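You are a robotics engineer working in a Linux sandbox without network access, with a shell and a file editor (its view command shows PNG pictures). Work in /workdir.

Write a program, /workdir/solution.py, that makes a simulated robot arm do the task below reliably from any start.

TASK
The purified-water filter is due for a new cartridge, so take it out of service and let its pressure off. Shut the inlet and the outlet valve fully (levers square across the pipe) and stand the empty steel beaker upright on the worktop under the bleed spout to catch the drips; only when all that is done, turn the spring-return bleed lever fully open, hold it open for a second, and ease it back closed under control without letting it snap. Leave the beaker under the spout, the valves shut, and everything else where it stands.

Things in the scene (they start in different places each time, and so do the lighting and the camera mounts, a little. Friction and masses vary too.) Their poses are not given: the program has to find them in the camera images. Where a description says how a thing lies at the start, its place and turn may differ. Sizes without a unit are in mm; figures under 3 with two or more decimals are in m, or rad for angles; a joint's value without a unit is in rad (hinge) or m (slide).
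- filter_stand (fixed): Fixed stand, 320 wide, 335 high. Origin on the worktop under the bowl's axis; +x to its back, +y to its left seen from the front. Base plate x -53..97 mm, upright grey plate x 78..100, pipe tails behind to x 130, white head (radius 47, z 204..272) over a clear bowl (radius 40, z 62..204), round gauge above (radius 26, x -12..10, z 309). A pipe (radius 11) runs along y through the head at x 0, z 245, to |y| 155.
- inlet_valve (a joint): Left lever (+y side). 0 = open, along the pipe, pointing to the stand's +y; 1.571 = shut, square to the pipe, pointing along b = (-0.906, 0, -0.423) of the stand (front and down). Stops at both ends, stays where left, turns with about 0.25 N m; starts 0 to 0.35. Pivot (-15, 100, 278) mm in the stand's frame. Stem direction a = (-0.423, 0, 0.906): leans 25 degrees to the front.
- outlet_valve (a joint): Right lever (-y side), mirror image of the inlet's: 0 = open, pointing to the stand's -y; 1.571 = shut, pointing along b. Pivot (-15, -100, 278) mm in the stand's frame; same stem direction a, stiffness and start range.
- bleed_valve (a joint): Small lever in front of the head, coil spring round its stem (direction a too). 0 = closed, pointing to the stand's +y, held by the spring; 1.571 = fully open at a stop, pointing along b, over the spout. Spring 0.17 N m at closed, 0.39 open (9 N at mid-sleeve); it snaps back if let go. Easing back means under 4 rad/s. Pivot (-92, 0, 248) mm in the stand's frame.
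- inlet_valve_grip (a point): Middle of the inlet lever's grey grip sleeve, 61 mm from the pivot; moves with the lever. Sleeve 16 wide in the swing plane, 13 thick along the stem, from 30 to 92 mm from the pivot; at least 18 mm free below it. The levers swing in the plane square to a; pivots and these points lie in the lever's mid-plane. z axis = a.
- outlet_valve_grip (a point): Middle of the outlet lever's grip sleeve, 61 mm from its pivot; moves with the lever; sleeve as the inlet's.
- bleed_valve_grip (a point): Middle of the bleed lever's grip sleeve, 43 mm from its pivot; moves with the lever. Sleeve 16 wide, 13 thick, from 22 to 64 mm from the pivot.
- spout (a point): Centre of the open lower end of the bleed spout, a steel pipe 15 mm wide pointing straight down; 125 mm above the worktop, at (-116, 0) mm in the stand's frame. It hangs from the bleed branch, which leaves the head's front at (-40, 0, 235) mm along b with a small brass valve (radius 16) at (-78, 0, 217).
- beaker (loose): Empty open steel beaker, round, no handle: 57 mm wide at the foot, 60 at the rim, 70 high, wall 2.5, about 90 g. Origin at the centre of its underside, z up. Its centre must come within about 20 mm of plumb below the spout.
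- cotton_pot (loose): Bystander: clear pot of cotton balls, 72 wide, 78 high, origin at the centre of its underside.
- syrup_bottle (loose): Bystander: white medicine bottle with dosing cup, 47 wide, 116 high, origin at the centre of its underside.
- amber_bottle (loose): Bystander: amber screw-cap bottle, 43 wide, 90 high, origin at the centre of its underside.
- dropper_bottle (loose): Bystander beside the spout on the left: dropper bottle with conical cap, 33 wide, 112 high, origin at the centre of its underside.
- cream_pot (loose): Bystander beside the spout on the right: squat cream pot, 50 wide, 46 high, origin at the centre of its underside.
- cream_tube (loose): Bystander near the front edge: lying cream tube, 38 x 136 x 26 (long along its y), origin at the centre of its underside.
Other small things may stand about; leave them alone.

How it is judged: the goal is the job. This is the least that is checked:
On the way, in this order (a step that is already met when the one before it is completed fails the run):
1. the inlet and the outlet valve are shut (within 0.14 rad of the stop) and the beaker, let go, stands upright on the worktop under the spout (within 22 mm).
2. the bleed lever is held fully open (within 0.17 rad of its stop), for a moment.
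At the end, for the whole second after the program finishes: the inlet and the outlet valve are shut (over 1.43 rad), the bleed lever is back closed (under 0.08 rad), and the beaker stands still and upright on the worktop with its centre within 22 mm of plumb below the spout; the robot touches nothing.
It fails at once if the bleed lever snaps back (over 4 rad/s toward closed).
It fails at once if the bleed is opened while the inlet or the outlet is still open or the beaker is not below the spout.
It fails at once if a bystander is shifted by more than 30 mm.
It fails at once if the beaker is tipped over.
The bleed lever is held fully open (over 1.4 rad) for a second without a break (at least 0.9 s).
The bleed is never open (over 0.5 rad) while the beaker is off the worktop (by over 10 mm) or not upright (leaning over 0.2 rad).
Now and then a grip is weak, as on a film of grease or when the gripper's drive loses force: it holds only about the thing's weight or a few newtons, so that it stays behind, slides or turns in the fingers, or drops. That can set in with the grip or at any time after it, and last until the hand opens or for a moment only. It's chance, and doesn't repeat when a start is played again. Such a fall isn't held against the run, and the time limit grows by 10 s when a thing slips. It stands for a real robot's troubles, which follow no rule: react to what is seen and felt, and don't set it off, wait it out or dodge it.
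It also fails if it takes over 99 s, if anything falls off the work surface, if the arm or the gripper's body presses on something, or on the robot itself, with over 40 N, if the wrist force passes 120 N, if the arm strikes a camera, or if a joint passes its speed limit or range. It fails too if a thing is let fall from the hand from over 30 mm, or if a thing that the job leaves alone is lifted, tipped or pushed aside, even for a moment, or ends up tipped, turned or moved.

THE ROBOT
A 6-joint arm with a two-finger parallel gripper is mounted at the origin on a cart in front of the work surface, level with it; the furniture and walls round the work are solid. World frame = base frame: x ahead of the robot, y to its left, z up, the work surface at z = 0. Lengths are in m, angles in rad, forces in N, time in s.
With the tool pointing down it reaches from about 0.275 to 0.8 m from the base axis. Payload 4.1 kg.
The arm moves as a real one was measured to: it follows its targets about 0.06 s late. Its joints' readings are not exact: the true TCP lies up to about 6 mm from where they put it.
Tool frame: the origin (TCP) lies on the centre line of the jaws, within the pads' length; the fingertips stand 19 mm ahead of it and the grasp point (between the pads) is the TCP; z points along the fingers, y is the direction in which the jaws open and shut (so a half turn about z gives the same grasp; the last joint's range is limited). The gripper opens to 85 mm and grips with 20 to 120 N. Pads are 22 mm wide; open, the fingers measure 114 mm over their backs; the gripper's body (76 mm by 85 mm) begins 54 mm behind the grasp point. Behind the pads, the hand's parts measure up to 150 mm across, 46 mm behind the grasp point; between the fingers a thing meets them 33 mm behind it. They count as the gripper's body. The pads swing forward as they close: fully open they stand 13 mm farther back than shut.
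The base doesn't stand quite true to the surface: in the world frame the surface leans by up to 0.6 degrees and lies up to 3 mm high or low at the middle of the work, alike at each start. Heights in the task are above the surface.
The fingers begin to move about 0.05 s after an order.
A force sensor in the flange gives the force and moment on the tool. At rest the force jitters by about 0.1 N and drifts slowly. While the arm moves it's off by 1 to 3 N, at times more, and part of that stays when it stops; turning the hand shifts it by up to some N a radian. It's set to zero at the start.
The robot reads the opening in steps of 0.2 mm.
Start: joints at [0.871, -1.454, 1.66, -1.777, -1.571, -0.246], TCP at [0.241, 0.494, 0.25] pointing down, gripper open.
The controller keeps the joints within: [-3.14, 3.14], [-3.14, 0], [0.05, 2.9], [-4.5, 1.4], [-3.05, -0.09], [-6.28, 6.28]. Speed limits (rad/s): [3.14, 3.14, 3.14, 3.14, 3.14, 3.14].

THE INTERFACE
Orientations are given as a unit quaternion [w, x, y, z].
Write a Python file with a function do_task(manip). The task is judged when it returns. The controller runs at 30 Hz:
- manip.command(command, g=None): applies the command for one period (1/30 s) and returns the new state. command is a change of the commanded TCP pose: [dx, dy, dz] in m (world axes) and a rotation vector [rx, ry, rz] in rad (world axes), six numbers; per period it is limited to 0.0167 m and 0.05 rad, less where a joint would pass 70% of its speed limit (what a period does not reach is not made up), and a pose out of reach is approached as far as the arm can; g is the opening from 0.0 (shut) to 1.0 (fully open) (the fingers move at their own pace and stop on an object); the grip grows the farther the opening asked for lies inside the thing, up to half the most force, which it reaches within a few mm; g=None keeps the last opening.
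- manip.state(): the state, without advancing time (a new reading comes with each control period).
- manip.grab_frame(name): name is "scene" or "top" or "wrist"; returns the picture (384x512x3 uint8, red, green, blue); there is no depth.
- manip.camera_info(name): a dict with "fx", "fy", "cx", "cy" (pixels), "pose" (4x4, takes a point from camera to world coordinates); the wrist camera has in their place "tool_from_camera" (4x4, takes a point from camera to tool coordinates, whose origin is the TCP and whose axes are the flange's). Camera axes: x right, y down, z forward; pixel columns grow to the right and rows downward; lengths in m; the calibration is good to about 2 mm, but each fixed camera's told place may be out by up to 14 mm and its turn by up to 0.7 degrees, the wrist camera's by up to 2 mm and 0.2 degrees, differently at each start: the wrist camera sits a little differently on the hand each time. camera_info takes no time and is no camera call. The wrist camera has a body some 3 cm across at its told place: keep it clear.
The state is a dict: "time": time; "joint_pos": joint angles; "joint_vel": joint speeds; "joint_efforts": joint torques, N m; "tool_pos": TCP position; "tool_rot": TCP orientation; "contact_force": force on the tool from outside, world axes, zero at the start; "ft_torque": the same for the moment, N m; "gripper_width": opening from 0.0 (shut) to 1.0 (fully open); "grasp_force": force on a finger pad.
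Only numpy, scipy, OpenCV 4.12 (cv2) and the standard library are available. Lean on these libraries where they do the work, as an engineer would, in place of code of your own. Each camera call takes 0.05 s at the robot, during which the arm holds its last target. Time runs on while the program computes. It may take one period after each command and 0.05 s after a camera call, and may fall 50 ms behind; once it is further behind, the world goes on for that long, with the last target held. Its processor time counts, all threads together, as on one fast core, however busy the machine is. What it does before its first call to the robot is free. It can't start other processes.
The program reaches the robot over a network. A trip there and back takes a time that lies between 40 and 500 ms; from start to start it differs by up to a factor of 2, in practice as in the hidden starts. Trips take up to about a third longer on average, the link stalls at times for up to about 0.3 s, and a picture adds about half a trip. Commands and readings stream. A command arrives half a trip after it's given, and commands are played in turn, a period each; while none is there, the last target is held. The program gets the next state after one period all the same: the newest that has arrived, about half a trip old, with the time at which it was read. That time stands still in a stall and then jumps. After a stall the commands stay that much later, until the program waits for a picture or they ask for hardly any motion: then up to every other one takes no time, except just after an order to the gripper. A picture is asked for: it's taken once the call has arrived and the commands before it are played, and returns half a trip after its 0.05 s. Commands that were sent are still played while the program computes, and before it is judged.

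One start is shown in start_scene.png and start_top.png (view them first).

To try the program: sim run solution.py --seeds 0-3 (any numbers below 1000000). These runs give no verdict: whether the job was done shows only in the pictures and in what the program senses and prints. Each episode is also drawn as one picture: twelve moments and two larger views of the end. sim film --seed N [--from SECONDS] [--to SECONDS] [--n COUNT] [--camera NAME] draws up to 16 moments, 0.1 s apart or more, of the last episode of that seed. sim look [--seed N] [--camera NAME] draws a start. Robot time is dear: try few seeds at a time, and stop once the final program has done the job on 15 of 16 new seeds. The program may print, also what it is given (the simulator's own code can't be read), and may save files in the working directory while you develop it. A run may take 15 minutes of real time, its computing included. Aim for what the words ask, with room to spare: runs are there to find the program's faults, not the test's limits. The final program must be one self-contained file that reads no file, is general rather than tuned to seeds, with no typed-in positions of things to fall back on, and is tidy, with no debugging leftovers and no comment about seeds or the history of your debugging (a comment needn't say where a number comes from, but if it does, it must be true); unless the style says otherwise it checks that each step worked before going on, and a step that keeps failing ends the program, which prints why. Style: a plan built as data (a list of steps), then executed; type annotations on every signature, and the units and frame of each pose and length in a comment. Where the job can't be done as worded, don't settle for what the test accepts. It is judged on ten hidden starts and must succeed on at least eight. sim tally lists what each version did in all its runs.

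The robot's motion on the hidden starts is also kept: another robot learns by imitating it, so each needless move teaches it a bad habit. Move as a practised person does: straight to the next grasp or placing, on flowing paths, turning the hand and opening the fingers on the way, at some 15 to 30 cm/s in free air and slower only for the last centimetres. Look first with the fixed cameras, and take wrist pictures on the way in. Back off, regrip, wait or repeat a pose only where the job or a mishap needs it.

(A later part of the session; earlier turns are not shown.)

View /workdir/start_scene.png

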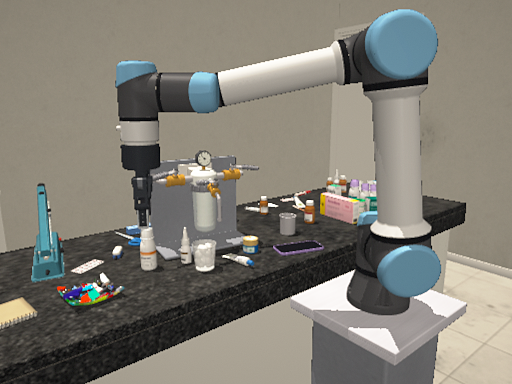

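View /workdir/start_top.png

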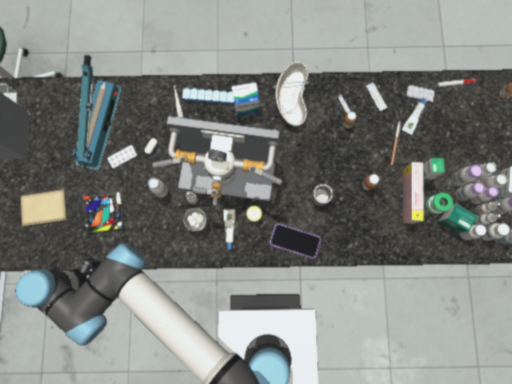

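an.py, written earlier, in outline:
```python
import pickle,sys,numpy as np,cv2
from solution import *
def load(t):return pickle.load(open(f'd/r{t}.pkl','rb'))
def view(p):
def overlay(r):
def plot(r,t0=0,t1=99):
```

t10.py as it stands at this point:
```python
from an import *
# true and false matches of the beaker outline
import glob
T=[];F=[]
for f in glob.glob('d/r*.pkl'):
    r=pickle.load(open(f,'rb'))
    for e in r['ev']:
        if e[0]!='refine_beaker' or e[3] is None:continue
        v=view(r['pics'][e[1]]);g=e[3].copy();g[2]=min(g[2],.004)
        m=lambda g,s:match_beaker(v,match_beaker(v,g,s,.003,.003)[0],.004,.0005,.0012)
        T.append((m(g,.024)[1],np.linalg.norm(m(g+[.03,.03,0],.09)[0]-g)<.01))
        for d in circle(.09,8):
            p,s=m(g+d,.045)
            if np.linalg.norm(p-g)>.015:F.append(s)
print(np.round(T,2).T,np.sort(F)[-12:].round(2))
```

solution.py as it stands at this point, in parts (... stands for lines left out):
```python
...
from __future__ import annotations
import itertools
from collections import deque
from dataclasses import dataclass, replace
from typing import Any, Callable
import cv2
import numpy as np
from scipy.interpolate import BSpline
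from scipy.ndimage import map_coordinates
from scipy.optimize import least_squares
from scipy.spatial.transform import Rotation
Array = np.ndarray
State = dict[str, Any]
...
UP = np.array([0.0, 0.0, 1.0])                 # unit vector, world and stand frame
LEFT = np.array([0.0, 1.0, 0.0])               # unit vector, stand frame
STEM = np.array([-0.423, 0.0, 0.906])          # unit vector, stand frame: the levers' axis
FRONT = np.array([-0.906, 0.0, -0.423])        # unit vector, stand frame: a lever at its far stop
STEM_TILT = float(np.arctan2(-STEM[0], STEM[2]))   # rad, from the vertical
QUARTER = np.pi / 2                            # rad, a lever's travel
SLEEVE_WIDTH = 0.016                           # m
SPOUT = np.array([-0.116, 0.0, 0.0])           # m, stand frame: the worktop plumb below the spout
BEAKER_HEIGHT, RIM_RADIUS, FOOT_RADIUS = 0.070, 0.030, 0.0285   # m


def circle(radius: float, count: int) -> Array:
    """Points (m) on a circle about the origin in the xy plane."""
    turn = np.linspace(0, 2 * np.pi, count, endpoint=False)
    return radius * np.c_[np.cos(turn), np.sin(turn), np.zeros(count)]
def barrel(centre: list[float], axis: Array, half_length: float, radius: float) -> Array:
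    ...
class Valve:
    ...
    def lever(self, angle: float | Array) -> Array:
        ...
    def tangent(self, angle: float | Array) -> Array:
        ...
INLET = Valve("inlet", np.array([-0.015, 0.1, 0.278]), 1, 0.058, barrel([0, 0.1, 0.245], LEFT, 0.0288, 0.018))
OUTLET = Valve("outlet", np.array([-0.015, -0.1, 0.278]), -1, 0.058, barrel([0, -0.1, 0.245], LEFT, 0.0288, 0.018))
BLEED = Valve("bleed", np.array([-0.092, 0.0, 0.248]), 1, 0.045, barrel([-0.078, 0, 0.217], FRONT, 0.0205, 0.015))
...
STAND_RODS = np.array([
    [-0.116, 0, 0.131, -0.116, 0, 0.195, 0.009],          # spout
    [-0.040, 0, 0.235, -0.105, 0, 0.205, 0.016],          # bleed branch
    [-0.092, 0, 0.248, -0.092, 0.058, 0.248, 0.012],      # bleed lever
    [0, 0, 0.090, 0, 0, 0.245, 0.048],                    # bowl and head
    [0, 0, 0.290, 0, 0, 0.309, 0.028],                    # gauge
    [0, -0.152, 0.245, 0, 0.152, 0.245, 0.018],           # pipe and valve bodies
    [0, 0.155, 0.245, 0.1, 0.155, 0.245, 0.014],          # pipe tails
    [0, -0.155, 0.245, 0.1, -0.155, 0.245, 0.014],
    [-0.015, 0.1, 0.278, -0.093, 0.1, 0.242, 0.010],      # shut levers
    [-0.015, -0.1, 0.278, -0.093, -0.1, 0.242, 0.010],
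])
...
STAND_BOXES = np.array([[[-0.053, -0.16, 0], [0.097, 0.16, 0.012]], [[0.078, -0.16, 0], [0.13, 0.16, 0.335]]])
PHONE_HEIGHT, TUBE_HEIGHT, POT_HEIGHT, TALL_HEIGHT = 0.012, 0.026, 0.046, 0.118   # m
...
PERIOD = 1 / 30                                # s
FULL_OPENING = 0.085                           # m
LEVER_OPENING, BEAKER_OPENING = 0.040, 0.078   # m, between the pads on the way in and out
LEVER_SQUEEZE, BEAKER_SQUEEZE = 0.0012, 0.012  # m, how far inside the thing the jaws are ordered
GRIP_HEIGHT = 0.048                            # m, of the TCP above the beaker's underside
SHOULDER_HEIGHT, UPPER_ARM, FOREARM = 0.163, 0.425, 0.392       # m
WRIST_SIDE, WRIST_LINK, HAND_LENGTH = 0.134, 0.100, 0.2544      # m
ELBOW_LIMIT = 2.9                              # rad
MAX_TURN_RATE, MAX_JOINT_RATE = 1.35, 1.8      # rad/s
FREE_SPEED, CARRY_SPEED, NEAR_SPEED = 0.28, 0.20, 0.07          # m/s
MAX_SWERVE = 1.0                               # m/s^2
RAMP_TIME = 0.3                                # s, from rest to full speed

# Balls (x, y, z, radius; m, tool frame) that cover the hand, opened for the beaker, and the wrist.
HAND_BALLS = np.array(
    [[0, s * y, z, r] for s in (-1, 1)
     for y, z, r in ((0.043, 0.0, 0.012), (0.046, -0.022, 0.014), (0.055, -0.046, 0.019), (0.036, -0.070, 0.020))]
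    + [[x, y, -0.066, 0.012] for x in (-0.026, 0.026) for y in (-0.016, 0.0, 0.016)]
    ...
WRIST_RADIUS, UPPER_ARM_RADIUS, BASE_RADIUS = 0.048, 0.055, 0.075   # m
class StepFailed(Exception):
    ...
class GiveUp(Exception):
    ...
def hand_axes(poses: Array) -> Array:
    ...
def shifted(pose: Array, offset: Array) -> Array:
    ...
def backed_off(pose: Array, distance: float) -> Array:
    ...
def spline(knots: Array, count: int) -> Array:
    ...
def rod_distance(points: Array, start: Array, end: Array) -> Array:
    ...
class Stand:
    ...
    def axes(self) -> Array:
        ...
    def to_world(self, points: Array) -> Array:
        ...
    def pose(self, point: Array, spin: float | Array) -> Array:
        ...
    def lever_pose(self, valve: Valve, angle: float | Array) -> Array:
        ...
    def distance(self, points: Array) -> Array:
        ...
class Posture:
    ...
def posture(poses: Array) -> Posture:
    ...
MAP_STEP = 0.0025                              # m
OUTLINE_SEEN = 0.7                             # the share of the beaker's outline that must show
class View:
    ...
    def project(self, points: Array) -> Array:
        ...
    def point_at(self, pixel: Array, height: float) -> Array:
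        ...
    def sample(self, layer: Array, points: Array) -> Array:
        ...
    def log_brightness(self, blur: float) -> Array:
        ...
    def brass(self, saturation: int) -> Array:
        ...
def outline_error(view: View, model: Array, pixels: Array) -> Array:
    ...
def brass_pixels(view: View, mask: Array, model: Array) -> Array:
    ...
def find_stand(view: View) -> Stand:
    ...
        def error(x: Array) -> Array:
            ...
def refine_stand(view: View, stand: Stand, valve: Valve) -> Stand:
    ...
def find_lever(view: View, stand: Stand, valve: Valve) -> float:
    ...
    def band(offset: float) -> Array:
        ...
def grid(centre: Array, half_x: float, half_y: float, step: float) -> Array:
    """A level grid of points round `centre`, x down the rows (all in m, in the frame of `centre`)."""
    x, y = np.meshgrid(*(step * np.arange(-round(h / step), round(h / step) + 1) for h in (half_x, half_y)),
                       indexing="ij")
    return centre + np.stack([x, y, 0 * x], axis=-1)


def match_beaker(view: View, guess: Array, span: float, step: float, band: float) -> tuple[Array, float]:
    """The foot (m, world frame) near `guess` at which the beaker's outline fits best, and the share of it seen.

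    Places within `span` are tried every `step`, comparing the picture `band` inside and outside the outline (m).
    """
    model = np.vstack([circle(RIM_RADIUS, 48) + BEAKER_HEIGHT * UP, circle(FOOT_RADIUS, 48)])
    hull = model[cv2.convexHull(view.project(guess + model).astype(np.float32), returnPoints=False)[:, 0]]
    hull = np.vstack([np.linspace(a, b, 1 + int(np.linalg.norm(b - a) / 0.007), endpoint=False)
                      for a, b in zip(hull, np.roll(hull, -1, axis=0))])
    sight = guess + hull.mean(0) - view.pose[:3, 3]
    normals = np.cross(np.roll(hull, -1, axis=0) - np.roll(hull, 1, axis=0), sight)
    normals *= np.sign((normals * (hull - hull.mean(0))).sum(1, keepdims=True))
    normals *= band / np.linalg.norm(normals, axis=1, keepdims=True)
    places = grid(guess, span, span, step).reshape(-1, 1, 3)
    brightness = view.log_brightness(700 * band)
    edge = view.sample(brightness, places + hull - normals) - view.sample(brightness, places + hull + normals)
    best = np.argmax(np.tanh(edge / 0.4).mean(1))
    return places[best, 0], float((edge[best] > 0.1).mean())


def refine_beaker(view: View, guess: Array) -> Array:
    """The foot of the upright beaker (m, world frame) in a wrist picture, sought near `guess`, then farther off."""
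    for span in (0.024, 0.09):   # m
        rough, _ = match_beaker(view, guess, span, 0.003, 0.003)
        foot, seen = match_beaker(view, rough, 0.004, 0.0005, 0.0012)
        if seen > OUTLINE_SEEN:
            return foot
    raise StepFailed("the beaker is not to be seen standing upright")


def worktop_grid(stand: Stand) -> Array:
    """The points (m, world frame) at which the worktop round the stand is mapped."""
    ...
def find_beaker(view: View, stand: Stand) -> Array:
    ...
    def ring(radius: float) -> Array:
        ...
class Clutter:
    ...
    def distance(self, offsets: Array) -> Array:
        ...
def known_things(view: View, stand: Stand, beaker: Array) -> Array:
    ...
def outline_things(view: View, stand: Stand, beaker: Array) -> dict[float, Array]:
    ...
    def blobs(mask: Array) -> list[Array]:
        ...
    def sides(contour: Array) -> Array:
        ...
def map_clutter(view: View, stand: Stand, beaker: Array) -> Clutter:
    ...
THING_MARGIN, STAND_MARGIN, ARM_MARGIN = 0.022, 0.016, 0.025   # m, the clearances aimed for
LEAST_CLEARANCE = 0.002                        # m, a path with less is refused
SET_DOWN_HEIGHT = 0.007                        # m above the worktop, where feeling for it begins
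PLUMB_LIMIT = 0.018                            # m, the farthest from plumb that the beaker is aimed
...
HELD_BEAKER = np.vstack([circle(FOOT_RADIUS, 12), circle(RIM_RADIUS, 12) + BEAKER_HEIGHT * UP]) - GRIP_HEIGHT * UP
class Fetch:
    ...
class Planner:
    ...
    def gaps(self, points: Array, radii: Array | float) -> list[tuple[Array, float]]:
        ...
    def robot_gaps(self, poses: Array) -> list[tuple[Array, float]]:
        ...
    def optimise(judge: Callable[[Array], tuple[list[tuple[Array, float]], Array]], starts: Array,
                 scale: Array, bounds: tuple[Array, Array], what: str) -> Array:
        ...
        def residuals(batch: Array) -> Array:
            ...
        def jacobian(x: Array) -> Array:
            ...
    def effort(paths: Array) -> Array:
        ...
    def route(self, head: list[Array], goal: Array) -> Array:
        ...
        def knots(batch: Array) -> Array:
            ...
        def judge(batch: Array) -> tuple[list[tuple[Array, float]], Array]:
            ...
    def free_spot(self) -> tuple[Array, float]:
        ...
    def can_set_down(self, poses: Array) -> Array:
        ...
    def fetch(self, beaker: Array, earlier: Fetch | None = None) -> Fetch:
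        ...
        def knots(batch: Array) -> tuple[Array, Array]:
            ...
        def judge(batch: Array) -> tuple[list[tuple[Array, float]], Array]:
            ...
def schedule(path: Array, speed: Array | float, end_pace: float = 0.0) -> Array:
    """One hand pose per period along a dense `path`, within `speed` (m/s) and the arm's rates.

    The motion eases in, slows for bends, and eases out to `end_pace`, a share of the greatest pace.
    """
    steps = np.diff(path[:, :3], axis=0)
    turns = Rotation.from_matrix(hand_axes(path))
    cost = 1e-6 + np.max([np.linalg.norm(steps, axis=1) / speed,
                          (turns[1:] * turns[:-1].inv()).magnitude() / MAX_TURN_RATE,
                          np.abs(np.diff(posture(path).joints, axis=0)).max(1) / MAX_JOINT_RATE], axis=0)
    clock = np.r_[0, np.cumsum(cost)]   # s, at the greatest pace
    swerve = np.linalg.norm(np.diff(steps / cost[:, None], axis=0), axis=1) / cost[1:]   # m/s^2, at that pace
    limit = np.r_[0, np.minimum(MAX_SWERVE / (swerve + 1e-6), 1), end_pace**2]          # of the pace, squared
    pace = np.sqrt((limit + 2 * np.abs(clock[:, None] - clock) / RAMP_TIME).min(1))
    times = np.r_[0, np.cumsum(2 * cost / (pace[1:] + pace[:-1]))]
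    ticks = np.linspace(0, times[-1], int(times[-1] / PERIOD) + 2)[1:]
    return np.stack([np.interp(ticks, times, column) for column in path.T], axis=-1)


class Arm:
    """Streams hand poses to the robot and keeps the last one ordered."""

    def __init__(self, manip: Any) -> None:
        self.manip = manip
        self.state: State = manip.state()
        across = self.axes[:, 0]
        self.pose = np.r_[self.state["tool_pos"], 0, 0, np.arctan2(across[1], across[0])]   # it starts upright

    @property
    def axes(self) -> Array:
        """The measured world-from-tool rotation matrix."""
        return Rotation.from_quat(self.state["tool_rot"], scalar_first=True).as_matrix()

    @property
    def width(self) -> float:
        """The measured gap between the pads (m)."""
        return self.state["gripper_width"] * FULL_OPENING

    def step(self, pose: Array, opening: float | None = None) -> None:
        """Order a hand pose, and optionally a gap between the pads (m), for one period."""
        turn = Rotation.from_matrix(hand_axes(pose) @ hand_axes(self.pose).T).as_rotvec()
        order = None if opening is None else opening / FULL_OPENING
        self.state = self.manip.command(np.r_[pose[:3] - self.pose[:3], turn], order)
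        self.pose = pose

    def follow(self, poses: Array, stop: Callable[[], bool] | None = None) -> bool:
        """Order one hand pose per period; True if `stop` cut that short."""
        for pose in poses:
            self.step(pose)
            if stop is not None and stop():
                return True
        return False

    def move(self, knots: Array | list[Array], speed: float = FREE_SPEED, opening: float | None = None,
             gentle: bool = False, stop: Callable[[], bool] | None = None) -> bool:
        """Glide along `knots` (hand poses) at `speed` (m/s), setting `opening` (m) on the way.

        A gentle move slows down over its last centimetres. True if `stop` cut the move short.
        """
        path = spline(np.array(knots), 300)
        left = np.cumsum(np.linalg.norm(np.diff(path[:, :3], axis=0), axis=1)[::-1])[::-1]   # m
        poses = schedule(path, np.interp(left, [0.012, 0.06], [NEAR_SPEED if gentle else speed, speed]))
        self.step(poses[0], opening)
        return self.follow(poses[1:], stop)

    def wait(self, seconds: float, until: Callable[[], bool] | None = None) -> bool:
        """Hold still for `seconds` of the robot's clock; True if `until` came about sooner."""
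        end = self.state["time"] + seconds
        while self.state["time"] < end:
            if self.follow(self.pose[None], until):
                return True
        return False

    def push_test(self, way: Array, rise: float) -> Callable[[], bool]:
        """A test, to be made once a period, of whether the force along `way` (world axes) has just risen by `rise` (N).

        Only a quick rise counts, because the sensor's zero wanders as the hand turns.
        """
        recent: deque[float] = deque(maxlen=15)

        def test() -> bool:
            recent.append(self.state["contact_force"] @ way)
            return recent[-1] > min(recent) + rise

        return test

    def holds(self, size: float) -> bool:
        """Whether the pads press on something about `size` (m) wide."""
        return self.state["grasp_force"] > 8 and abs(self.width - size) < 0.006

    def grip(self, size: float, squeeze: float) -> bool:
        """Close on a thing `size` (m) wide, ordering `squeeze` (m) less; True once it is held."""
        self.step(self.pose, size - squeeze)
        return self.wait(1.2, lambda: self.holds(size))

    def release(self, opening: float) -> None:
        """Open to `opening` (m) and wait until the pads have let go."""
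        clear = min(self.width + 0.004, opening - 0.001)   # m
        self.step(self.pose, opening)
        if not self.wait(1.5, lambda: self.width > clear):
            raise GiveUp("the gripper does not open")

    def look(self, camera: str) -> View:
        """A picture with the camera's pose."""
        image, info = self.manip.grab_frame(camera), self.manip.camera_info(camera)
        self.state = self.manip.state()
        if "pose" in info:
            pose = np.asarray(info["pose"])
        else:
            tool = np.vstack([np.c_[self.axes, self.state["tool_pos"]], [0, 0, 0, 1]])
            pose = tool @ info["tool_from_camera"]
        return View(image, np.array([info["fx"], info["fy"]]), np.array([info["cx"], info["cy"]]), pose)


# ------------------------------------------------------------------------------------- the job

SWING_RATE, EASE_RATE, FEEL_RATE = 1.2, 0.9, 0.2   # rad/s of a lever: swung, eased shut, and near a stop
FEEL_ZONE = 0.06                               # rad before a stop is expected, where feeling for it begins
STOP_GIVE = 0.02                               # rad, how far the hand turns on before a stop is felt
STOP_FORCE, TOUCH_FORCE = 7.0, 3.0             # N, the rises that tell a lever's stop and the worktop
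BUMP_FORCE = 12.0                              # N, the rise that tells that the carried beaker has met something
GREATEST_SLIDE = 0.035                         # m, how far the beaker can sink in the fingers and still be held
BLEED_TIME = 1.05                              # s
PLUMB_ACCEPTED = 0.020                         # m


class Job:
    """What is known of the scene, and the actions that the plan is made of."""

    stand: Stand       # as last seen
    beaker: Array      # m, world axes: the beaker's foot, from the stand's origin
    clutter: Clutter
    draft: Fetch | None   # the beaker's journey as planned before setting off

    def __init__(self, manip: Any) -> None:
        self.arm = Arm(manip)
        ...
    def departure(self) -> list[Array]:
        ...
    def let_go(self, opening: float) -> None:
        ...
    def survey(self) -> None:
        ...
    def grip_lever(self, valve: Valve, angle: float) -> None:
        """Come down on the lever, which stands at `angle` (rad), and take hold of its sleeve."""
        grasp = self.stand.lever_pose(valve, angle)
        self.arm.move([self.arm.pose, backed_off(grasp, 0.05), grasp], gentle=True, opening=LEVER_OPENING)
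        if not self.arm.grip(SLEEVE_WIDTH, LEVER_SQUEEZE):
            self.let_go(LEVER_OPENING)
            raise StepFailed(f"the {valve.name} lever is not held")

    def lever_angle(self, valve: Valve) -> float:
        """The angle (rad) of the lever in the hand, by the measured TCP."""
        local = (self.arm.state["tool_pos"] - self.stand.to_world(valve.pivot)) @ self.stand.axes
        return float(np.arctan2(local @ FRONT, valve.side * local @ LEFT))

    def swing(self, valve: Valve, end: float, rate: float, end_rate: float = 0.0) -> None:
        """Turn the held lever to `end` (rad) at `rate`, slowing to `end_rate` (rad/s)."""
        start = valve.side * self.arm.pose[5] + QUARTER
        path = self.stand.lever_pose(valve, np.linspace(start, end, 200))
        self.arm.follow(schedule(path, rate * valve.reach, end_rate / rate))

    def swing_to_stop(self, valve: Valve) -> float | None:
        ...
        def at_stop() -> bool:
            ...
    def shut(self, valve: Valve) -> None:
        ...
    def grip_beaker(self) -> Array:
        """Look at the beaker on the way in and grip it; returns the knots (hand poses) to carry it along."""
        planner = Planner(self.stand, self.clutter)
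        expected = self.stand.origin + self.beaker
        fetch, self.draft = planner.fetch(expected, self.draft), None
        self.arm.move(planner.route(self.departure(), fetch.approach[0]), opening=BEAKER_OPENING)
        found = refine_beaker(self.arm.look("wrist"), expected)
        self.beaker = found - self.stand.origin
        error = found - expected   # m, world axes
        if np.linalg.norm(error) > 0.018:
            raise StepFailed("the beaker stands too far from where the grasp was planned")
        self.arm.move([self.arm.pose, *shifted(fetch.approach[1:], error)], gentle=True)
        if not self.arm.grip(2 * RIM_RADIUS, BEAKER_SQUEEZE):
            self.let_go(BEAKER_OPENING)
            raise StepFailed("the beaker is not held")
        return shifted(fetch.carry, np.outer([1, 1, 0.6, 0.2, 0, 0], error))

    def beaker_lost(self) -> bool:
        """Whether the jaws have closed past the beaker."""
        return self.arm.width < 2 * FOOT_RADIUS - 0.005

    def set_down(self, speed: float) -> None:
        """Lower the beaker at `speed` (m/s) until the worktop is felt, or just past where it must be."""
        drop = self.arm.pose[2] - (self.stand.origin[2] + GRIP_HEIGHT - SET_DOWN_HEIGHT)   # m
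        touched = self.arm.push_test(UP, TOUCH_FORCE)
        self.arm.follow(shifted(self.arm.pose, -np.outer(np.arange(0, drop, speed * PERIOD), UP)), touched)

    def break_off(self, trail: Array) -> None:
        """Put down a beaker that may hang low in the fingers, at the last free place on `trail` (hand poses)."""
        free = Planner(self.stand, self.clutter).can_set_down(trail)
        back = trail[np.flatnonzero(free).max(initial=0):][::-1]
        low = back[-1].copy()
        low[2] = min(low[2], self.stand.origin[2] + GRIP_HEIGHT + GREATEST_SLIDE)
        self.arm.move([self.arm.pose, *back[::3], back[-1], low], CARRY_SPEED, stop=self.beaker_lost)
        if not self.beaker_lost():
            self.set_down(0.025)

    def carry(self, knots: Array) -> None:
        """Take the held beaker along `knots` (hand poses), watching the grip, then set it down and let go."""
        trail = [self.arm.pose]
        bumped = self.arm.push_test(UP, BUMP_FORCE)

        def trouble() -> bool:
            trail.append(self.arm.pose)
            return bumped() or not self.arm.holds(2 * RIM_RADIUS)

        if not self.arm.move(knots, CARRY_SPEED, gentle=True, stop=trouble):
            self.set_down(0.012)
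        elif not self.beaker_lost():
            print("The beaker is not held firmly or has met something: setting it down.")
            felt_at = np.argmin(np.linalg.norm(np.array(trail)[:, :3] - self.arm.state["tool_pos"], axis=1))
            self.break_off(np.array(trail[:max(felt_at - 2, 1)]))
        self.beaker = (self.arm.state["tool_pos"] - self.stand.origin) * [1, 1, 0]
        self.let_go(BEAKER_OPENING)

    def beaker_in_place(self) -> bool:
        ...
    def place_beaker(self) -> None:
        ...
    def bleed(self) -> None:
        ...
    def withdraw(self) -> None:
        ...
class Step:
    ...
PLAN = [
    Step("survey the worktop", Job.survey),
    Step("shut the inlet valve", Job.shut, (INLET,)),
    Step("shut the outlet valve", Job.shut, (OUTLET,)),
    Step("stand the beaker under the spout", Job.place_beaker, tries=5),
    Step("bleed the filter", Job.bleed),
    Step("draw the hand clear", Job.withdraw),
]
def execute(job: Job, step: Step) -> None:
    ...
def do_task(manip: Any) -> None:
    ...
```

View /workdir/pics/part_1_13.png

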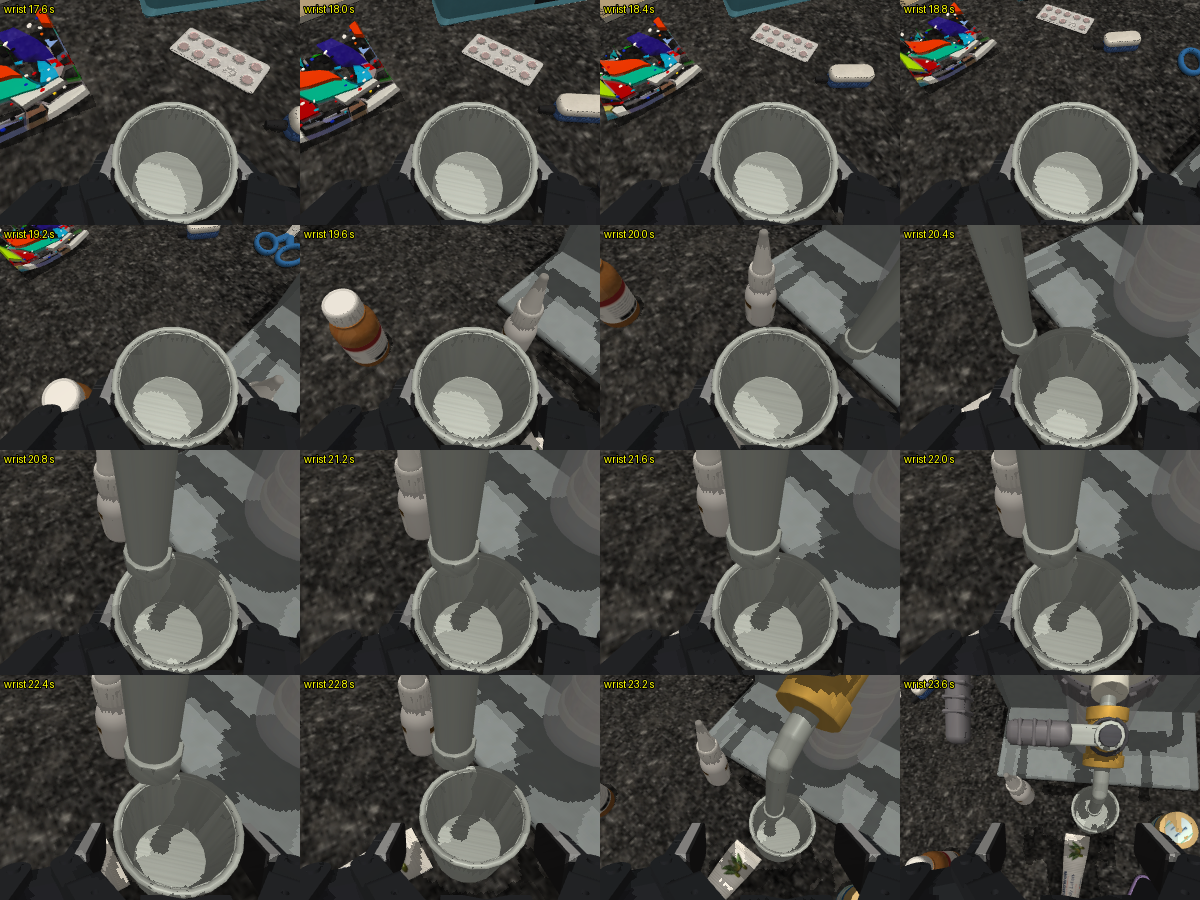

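```bash
cd /workdir; python - <<'E'
s=open('solution.py').read()
def rep(a,b):
    global s
    assert s.count(a)>=1,a
    s=s.replace(a,b)
a=s.index('def match_beaker');b=s.index('def refine_beaker')
s=s[:a]+'''def match_beaker(view: View, guess: Array, span: float, step: float, band: float) -> tuple[Array, float]:
    """The foot (m, world frame) near `guess` at which the beaker's edges fit best, and the share of them seen.

    Places within `span` are tried every `step`, comparing the picture `band` to either side of each edge (m).
    The rim is mostly brighter than both sides of it, and the wall than the worktop.
    """
    rim, top = circle(1.0, 32), BEAKER_HEIGHT * UP
    model = np.vstack([circle(RIM_RADIUS, 48) + top, circle(FOOT_RADIUS, 48)])
    hull = model[cv2.convexHull(view.project(guess + model).astype(np.float32), returnPoints=False)[:, 0]]
    hull = np.vstack([np.linspace(a, b, 1 + int(np.linalg.norm(b - a) / 0.007), endpoint=False)
                      for a, b in zip(hull, np.roll(hull, -1, axis=0))])
    sight = guess + hull.mean(0) - view.pose[:3, 3]
    normals = np.cross(np.roll(hull, -1, axis=0) - np.roll(hull, 1, axis=0), sight)
    normals *= np.sign((normals * (hull - hull.mean(0))).sum(1, keepdims=True))
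    normals *= band / np.linalg.norm(normals, axis=1, keepdims=True)
    wall, normals = (part[hull[:, 2] < BEAKER_HEIGHT - 0.001] for part in (hull, normals))
    crest = (RIM_RADIUS - BEAKER_WALL / 2) * rim + top
    flank = (BEAKER_WALL / 2 + band) * rim
    light, dark = np.vstack([wall - normals, crest, crest]), np.vstack([wall + normals, crest + flank, crest - flank])
    places = grid(guess, span, span, step).reshape(-1, 1, 3)
    brightness = view.log_brightness(500 * band)
    contrast = np.tanh((view.sample(brightness, places + light) - view.sample(brightness, places + dark)) / 0.25)
    best = np.argmax(np.maximum(contrast, -0.3).mean(1))
    return places[best, 0], float((contrast[best] > 0.3).mean())


'''+s[b:]
rep("BEAKER_HEIGHT, RIM_RADIUS, FOOT_RADIUS = 0.070, 0.030, 0.0285   # m","BEAKER_HEIGHT, BEAKER_WALL = 0.070, 0.0025     # m\nRIM_RADIUS, FOOT_RADIUS = 0.030, 0.0285        # m")
rep("span, 0.003, 0.003)","span, 0.002, 0.002)")
rep("(0.024, 0.09)","(0.024, 0.08)")
rep("PLUMB_ACCEPTED = 0.020 ","PLUMB_ACCEPTED = 0.021 ")
rep('''    def holds(self, size''','''    def creep(self, path: Callable[[float], Array], length: float, speed: float, way: Array, rise: float) -> bool:
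        """Feel along `path` (m travelled -> hand pose) for up to `length` (m) at `speed` (m/s); True on contact.

        Contact is a `rise` (N) in the force against `way` (unit vector, world axes). The order never gets far
        ahead of the measured pose, which bounds the push when the link is slow or stalls.
        """
        touched = self.push_test(-way, rise)
        travelled, deadline = 0.0, self.state["time"] + 3 * length / speed + 1
        while travelled < length and self.state["time"] < deadline:
            lead = (self.pose[:3] - self.state["tool_pos"]) @ way   # m
            travelled += speed * PERIOD * np.clip(2 * (1 - lead / MAX_LEAD), 0, 1)
            self.step(path(travelled))
            if touched():
                return True
        return self.wait(0.3, touched)

    def holds(self, size''')
rep("RAMP_TIME = 0.3 ","MAX_LEAD = 0.0035                              # m, of the order over the reading while feeling for contact\nRAMP_TIME = 0.3 ")
a=s.index('    def swing(self');b=s.index('    def shut(')
s=s[:a]+'''    def turned_to(self, valve: Valve, angle: float) -> Array:
        """The next hand pose, with the held lever at `angle` (rad); call it once a period.

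        The pivot is known only to a few mm, so the hand gives way to a pull along the lever or its stem.
        """
        load = (self.arm.state["contact_force"] @ self.arm.axes - self.free_force) * [1, 0, 1]   # N, tool frame
        self.give += GIVE_RATE * PERIOD * (load - np.clip(load, -GIVE_FORCE, GIVE_FORCE))
        self.give = np.clip(self.give, -0.005, 0.005)
        pose = self.stand.lever_pose(valve, angle)
        return shifted(pose, hand_axes(pose) @ self.give)

    def swing(self, valve: Valve, end: float, rate: float, end_rate: float = 0.0) -> None:
        """Turn the held lever to `end` (rad) at `rate`, slowing to `end_rate` (rad/s)."""
        start = QUARTER + valve.side * self.arm.pose[5]
        path = self.stand.lever_pose(valve, np.linspace(start, end, 200))
        for pose in schedule(path, rate * valve.reach, end_rate / rate):
            self.arm.step(self.turned_to(valve, QUARTER + valve.side * pose[5]))

    def swing_to_stop(self, valve: Valve) -> float | None:
        """Turn the held lever until its far stop is felt; returns that angle (rad), or None if none is felt there."""
        start = QUARTER - FEEL_ZONE
        self.swing(valve, start, SWING_RATE, FEEL_RATE)
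        felt = self.arm.creep(lambda travelled: self.turned_to(valve, start + travelled / valve.reach),
                              3 * FEEL_ZONE * valve.reach, FEEL_RATE * valve.reach,
                              self.stand.axes @ valve.tangent(QUARTER), STOP_FORCE)
        angle = self.lever_angle(valve)
        if not felt or angle < start - FEEL_ZONE / 2:
            return None
        self.swing(valve, angle, SWING_RATE)   # takes off what the link's delay has added to the push
        return angle

'''+s[b:]
rep('''gentle=True, opening=LEVER_OPENING)
''','''gentle=True, opening=LEVER_OPENING)
        self.free_force, self.give = self.arm.state["contact_force"] @ self.arm.axes, np.zeros(3)
''')
rep("before setting off\n","before setting off\n    free_force: Array     # N, tool frame: the force reading just before the lever was gripped\n    give: Array           # m, tool frame: how far the hand has given way to the held lever\n")
rep("BUMP_FORCE = ","GIVE_FORCE, GIVE_RATE = 6.0, 0.00012           # N of pull that is put up with; m/s given way per N beyond it\nBUMP_FORCE = ")
a=s.index('        drop = self.arm.pose[2]');b=s.index('    def break_off')
s=s[:a]+'''        start = self.arm.pose
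        drop = start[2] - (self.stand.origin[2] + GRIP_HEIGHT - SET_DOWN_HEIGHT)   # m
        self.arm.creep(lambda travelled: shifted(start, -travelled * UP), drop, speed, -UP, TOUCH_FORCE)

'''+s[b:]
rep("    def set_down(self, speed: float) -> None:\n        \"\"\"Lower the beaker at `speed` (m/s) until","    def set_down(self) -> None:\n        \"\"\"Lower the beaker until")
rep("drop, speed, -UP","drop, SET_DOWN_SPEED, -UP");rep("self.set_down(0.025)","self.set_down()");rep("self.set_down(0.012)","self.set_down()")
rep("BLEED_TIME = ","SET_DOWN_SPEED = 0.018                         # m/s\nBLEED_TIME = ")
rep("SWING_RATE, EASE_RATE, FEEL_RATE = 1.2, 0.9, 0.2 ","SWING_RATE, EASE_RATE, FEEL_RATE = 1.2, 0.9, 0.25")
open('solution.py','w').write(s)
E
cat > t10.py <<'E'
from an import *
import glob,time
T=[];F=[];ims=[]
for f in sorted(glob.glob('d/r*.pkl')):
    r=pickle.load(open(f,'rb'))
    for e in r['ev']:
        if e[0]!='refine_beaker':continue
        v=view(r['pics'][e[1]]);g=(e[3] if e[3] is not None else e[2][0]).copy();g[2]=min(g[2],.004)
        m=lambda g,s:match_beaker(v,match_beaker(v,g,s,.002,.002)[0],.004,.0005,.0012)
        p,s=m(g,.024);t=time.process_time();T.append((s,np.linalg.norm(m(g+[.03,.03,0],.08)[0]-g)<.01,time.process_time()-t))
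        im=cv2.resize(v.image[:,:,::-1],None,fx=2,fy=2)
        for u in v.project(p+np.vstack([circle(.03,36)+.07*UP,circle(.0285,36)])):cv2.circle(im,tuple((2*u+.5).round().astype(int)),1,(0,0,255),-1)
        c=(2*v.project(p+.035*UP)).astype(int);ims.append(cv2.putText(cv2.getRectSubPix(im,(290,330),c.astype(float)),f'{s:.2f}',(5,20),0,.7,(0,255,255),2))
        for d in circle(.09,8):
            p,s=m(g+d,.045)
            if np.linalg.norm(p-g)>.015:F.append(s)
T=np.array(T);print(np.sort(T[:,0]).round(2),T[:,1].mean(),T[:,2].max(),np.sort(F)[-12:].round(2))
ims=[ims[i] for i in np.argsort(T[:,0])][:21]
cv2.imwrite('m.png',np.vstack([np.hstack(ims[i:i+7]) for i in(0,7,14)]))
E
python t10.py
```

View /workdir/m.png

```text
[0.73 0.74 0.74 0.75 0.76 0.78 0.79 0.82 0.82 0.85 0.85 0.87 0.87 0.87
 0.87 0.87 0.88 0.9  0.93 0.93 0.94 0.95] 1.0 0.49236129900000014 [0.54 0.54 0.54 0.55 0.55 0.55 0.55 0.56 0.59 0.6  0.62 0.65]
```

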